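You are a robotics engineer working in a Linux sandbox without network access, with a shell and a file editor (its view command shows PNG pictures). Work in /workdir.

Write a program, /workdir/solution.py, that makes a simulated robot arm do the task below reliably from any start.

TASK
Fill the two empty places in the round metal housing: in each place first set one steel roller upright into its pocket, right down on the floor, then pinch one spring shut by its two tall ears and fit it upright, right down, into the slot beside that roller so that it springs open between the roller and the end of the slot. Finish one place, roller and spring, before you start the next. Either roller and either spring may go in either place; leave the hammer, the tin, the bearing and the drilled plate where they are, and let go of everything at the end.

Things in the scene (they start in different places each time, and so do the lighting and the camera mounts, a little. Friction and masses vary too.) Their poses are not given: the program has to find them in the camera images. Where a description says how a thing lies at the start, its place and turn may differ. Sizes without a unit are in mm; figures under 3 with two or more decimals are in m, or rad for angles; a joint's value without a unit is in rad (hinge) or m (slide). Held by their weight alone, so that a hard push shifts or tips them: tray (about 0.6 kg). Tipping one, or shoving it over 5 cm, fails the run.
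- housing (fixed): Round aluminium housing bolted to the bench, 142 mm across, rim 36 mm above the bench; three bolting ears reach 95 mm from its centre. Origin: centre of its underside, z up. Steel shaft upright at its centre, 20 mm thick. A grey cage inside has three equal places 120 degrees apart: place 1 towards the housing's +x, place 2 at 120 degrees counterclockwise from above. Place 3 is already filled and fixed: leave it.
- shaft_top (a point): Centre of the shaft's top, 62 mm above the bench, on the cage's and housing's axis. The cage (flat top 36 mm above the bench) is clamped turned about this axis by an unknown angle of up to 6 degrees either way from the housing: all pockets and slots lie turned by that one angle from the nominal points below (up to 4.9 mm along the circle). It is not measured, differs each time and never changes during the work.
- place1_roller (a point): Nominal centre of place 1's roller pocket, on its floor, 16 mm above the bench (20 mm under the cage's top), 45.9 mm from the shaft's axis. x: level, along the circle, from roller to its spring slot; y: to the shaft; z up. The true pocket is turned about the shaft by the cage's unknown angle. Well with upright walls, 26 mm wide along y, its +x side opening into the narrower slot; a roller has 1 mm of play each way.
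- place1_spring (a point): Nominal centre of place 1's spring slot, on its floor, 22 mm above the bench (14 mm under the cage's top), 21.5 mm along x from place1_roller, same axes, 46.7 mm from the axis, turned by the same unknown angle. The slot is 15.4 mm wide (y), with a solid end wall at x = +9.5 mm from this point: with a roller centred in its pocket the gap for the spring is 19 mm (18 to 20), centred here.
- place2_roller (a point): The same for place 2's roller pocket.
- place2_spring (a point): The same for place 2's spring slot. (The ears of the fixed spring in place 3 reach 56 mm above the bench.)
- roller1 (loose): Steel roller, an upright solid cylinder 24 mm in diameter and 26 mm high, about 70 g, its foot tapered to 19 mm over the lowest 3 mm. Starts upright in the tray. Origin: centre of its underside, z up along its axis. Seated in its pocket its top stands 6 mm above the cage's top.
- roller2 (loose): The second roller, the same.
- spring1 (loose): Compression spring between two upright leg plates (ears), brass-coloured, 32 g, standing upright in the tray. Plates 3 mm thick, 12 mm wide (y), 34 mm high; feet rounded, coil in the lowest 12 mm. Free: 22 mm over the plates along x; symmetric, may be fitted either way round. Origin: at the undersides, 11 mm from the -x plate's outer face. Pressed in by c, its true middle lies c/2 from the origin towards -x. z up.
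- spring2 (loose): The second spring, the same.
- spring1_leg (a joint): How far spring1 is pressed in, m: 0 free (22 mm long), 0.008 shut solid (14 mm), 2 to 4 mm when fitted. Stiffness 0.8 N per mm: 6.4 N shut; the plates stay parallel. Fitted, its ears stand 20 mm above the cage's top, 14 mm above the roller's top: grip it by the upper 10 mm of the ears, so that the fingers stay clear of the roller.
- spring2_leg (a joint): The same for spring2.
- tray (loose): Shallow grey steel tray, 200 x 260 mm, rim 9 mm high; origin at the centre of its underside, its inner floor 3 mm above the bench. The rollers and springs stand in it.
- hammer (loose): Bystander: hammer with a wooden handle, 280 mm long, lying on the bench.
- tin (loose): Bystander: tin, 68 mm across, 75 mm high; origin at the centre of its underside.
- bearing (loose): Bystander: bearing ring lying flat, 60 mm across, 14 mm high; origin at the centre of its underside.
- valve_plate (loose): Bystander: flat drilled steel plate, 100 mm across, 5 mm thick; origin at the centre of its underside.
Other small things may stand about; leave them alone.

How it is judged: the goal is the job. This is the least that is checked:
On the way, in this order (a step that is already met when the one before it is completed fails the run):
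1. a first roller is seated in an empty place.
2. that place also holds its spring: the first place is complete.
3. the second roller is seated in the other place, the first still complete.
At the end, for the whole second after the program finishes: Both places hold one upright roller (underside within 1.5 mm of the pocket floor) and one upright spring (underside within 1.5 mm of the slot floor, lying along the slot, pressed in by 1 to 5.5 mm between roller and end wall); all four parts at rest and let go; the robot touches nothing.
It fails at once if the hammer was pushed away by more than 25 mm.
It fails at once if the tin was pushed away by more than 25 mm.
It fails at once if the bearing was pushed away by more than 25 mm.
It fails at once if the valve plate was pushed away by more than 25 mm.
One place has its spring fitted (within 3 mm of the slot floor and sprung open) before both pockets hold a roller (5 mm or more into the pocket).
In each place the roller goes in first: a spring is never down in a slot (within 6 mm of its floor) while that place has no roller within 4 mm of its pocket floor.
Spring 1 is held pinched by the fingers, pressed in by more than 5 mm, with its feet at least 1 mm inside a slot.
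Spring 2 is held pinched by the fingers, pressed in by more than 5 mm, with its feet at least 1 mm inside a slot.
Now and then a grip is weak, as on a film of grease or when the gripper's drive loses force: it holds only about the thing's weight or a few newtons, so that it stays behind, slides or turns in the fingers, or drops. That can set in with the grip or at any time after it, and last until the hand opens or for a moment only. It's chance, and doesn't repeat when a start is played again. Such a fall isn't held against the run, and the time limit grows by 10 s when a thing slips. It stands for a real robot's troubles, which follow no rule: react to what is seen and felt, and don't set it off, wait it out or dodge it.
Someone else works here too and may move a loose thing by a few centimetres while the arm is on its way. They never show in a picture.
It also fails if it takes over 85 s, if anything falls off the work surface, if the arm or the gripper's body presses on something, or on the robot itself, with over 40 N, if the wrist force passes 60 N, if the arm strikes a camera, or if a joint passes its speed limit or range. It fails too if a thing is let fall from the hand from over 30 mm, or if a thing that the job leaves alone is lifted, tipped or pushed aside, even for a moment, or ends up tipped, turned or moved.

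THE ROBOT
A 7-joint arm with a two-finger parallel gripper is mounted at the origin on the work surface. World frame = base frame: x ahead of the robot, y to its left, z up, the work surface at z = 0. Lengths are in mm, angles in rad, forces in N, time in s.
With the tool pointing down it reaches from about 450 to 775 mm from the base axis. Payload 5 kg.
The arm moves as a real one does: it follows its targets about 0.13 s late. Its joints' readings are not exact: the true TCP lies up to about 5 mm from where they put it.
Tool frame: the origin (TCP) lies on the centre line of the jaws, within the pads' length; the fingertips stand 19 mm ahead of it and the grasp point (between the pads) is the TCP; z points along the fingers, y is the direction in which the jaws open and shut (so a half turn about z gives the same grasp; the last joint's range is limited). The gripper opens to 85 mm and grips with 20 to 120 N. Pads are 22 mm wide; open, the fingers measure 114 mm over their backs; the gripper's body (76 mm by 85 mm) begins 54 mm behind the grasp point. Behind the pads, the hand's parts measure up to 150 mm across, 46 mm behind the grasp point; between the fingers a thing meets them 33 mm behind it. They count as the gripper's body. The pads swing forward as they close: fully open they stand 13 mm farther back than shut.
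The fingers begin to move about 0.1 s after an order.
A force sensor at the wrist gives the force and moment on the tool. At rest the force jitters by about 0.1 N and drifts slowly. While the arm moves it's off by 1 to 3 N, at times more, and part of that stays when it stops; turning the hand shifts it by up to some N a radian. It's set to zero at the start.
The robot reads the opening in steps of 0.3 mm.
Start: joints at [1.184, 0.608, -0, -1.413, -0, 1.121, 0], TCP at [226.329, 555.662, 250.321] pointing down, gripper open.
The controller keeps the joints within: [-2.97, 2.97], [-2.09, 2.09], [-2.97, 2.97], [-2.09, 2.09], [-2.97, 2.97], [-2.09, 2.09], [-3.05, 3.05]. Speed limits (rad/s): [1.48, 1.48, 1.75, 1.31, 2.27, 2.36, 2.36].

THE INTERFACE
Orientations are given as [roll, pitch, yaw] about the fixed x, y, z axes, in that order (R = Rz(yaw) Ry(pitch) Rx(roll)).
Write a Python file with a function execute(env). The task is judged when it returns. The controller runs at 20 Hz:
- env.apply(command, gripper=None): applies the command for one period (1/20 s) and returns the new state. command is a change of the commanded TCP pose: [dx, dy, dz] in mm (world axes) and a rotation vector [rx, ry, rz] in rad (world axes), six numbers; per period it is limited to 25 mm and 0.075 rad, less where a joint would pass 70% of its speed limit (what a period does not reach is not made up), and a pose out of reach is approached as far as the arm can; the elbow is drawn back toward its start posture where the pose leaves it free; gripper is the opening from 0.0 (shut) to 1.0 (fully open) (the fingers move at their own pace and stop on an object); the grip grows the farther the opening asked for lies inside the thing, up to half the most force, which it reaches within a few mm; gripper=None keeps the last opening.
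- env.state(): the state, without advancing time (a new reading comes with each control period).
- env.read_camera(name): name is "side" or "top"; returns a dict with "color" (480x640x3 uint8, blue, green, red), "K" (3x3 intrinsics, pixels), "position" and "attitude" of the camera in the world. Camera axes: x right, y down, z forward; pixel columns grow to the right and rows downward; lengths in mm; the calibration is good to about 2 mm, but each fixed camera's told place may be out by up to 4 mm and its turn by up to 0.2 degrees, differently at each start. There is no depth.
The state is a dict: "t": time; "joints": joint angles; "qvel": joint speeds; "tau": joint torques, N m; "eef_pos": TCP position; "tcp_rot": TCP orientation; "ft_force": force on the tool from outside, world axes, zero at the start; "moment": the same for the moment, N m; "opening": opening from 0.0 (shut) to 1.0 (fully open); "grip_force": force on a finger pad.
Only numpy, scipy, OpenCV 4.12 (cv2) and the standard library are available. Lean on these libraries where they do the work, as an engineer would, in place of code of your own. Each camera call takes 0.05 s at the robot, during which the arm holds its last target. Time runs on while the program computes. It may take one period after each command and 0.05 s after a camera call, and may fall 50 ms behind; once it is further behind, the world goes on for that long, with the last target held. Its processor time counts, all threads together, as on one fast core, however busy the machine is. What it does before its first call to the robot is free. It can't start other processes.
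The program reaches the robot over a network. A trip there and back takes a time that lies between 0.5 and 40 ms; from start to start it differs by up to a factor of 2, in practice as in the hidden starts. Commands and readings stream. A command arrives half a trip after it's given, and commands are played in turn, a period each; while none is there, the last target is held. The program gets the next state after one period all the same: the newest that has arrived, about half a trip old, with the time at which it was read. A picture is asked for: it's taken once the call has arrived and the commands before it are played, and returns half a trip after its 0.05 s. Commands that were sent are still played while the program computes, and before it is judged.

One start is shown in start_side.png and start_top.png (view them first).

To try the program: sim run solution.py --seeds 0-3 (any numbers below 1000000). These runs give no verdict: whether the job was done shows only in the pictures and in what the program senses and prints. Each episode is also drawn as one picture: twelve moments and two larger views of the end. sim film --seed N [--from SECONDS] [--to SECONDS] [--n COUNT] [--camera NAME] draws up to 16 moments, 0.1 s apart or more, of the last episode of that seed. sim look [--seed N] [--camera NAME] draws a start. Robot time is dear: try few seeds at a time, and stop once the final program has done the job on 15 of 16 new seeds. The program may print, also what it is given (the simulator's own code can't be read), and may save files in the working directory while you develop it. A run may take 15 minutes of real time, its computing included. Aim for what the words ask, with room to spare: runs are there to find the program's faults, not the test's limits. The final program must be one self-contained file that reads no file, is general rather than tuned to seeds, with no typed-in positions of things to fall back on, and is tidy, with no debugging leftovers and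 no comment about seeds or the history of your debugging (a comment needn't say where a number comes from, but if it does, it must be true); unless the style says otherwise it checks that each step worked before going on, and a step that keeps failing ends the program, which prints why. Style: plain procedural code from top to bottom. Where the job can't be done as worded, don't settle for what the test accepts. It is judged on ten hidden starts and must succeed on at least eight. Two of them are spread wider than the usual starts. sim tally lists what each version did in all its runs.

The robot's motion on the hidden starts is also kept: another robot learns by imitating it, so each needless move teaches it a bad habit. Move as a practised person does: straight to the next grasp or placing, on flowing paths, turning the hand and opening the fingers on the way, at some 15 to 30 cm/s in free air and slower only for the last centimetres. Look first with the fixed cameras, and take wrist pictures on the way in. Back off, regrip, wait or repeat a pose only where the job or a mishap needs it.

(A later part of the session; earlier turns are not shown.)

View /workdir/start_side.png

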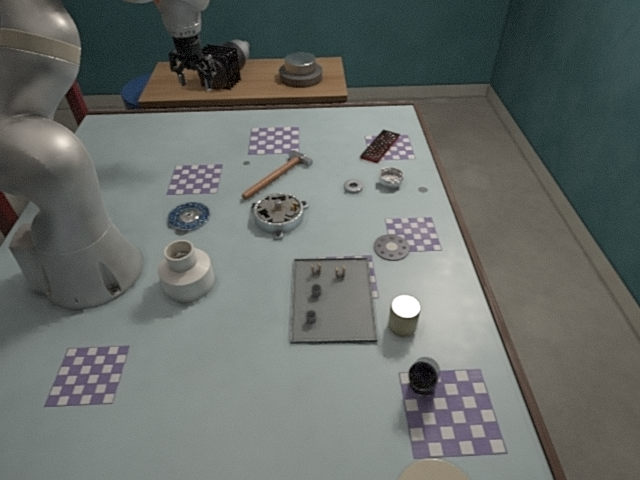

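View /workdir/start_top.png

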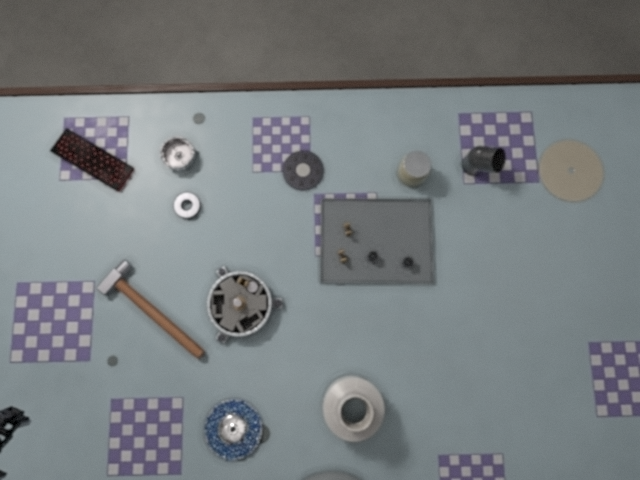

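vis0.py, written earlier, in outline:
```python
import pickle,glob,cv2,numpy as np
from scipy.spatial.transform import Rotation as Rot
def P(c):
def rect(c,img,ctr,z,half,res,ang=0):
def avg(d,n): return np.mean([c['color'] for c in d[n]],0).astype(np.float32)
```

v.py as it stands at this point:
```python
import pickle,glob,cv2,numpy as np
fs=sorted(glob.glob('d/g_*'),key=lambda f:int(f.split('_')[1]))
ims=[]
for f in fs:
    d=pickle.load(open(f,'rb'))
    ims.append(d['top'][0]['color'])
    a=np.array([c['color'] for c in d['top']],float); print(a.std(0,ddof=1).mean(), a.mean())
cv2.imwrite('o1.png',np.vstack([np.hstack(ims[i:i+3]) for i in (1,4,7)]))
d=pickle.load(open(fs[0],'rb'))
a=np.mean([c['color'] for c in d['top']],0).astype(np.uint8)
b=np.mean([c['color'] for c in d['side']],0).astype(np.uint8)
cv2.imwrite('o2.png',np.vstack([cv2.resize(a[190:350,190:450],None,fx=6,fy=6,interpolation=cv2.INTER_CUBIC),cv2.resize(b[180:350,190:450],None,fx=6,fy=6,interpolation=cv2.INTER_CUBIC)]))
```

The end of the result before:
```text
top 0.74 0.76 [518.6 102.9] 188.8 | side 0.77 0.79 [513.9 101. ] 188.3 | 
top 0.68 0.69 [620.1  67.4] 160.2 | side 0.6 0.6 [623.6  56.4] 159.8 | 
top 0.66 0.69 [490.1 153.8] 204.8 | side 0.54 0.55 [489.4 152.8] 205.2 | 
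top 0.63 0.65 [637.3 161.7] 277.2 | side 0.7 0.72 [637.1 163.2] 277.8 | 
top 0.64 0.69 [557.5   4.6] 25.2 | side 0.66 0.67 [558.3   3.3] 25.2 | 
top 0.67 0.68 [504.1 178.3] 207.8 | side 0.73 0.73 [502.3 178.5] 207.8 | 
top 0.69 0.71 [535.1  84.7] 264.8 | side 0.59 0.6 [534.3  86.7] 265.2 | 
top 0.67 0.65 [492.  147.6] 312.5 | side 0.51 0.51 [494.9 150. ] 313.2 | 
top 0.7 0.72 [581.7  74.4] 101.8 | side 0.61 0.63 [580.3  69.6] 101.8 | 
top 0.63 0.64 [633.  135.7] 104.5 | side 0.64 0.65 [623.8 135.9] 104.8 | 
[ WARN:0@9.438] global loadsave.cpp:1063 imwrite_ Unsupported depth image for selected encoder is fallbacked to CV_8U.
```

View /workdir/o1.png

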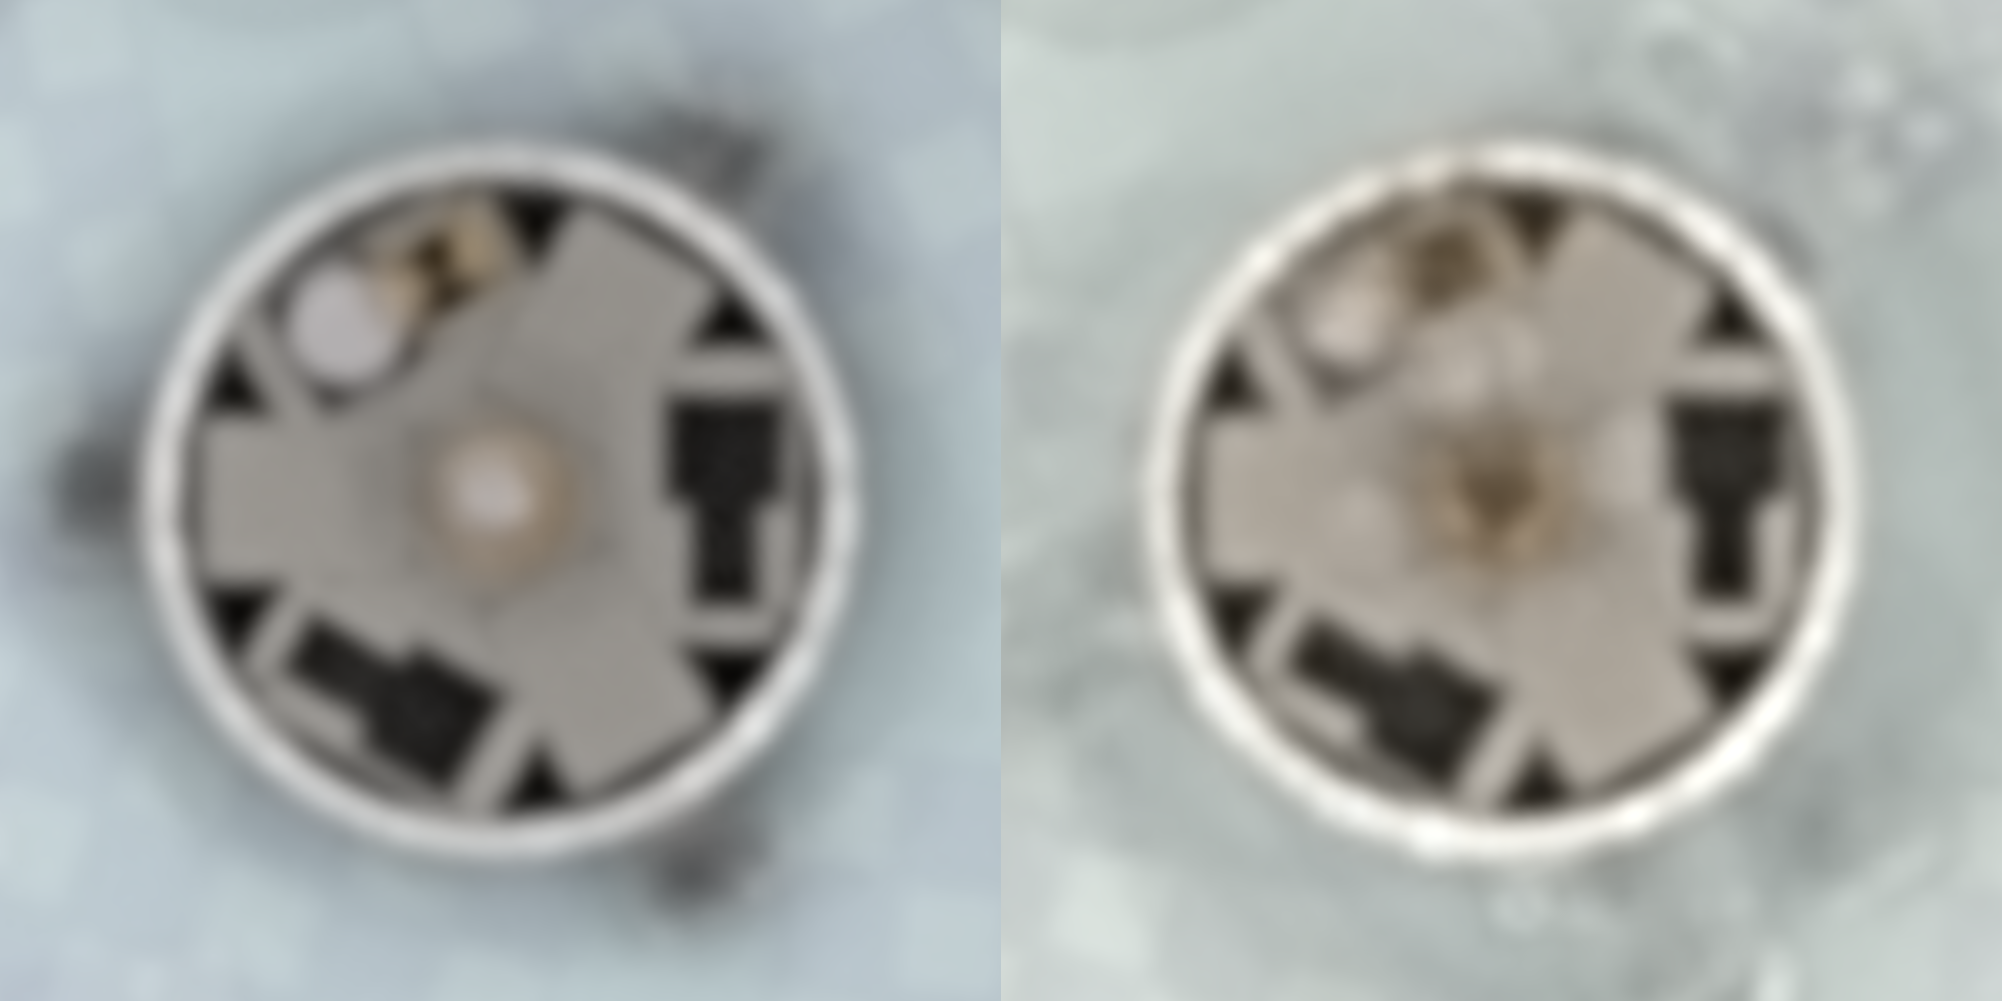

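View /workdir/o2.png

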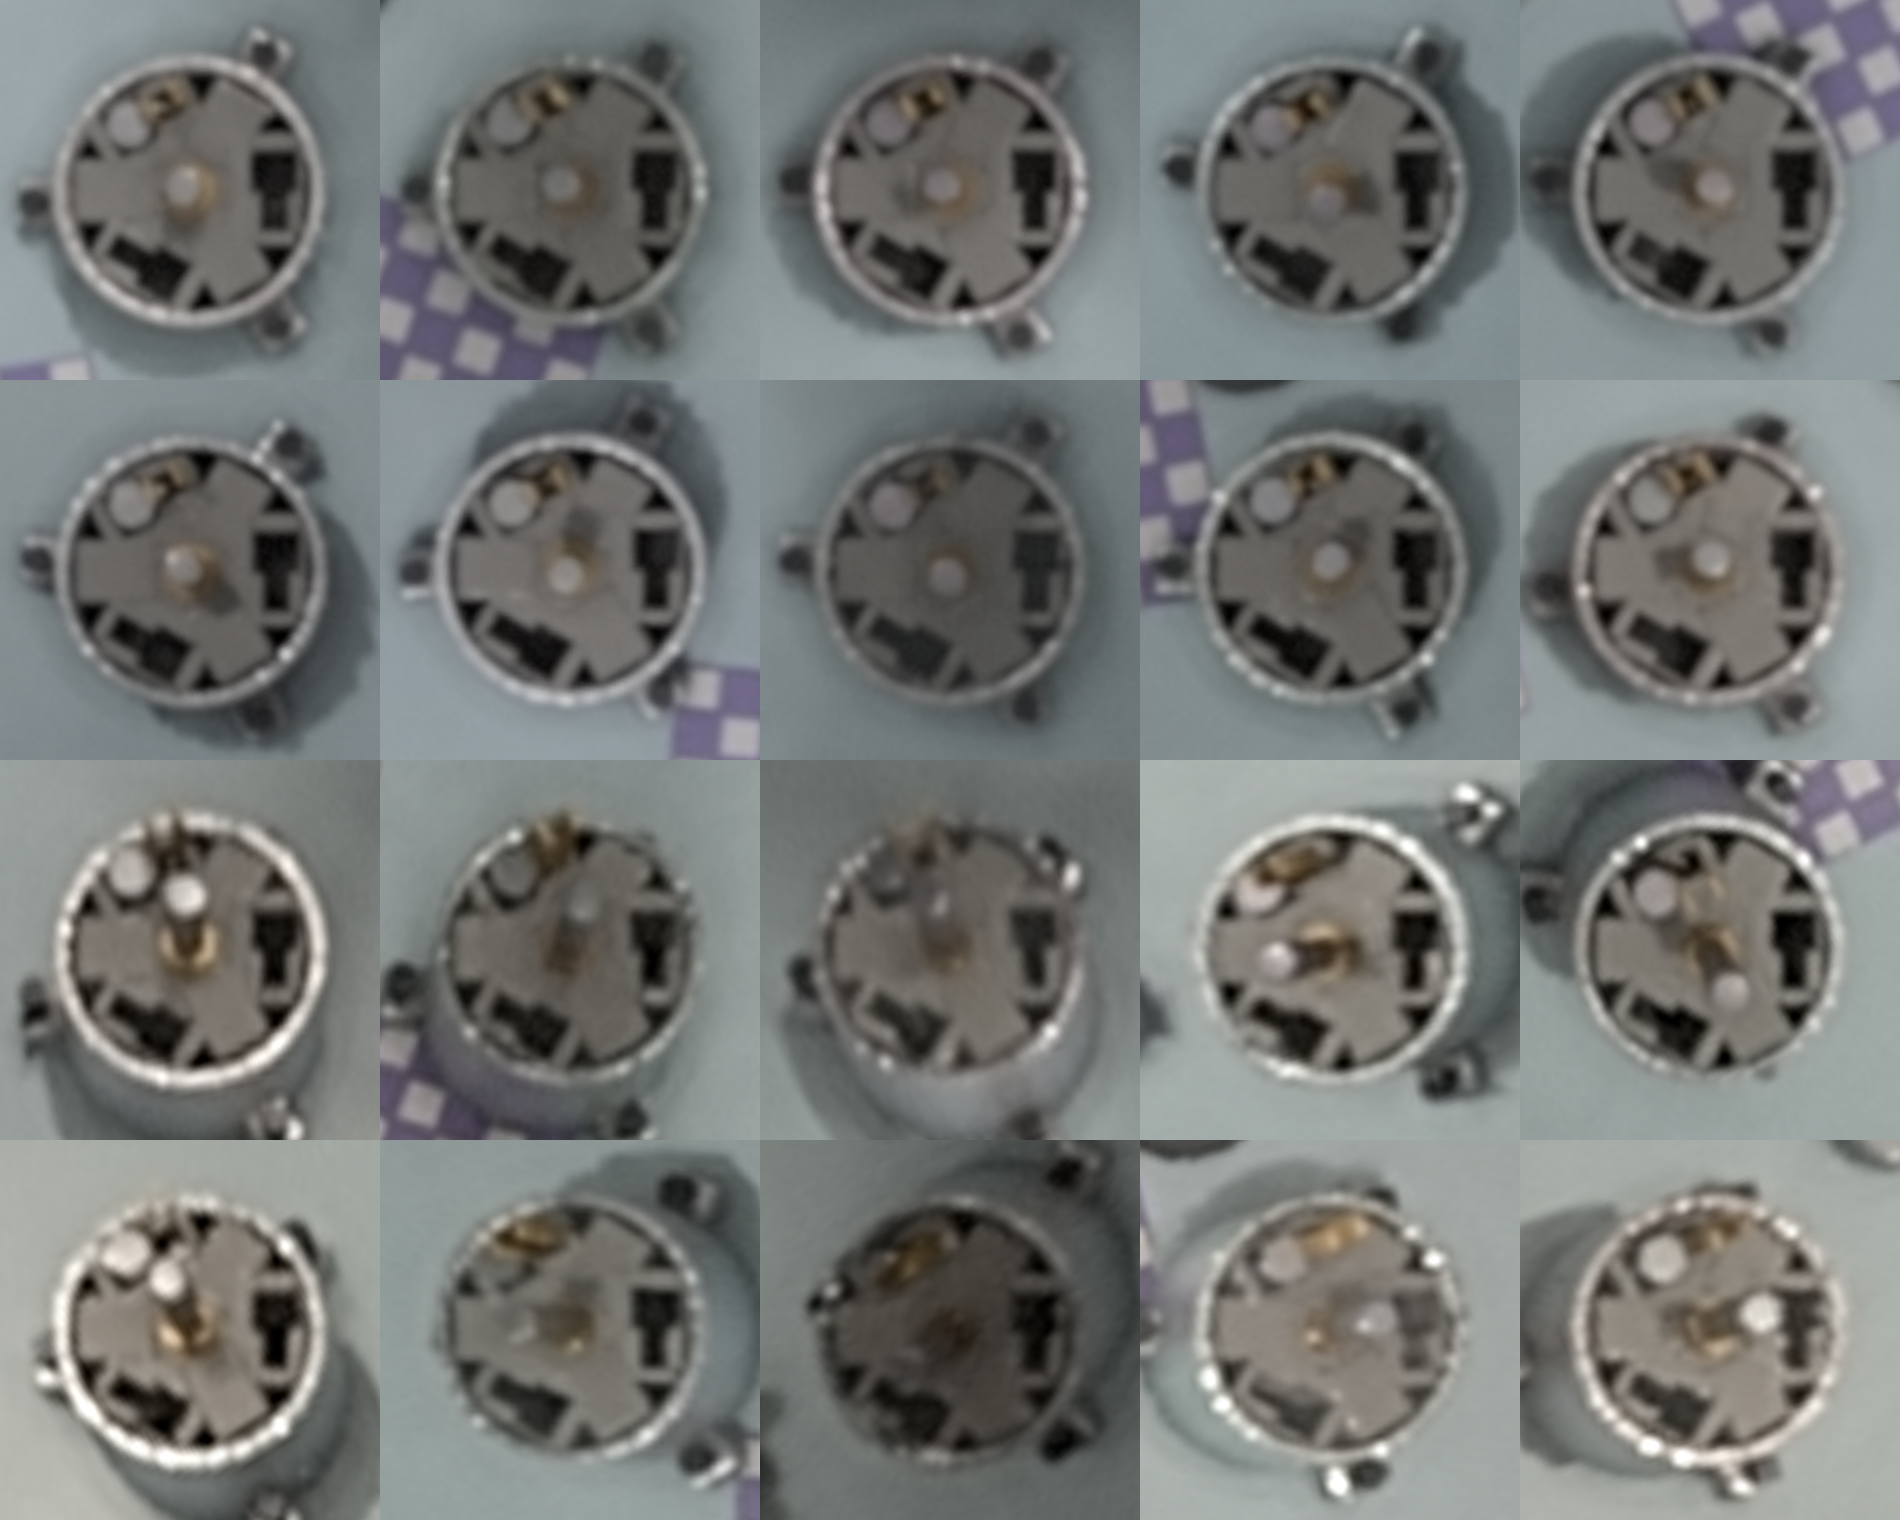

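```bash
cd /workdir; cat > v.py <<'E'
from vis0 import *
for n,o in (('top','o1.png'),('side','o2.png')):
    ims=[rect(d[n][0],d[n][0]['color'],(580,-170),15,190,.6,np.pi/2*(n=='top'))[::-1 ] for d in D[:9]]
    if n=='top': ims=[rect(d[n][0],d[n][0]['color'],(580,-170),15,190,.6)[::-1] for d in D[:9]]
    cv2.imwrite(o,np.vstack([np.hstack(ims[i:i+3]) for i in (0,3,6)]))
E
python3 v.py
```

View /workdir/o1.png

View /workdir/o2.png

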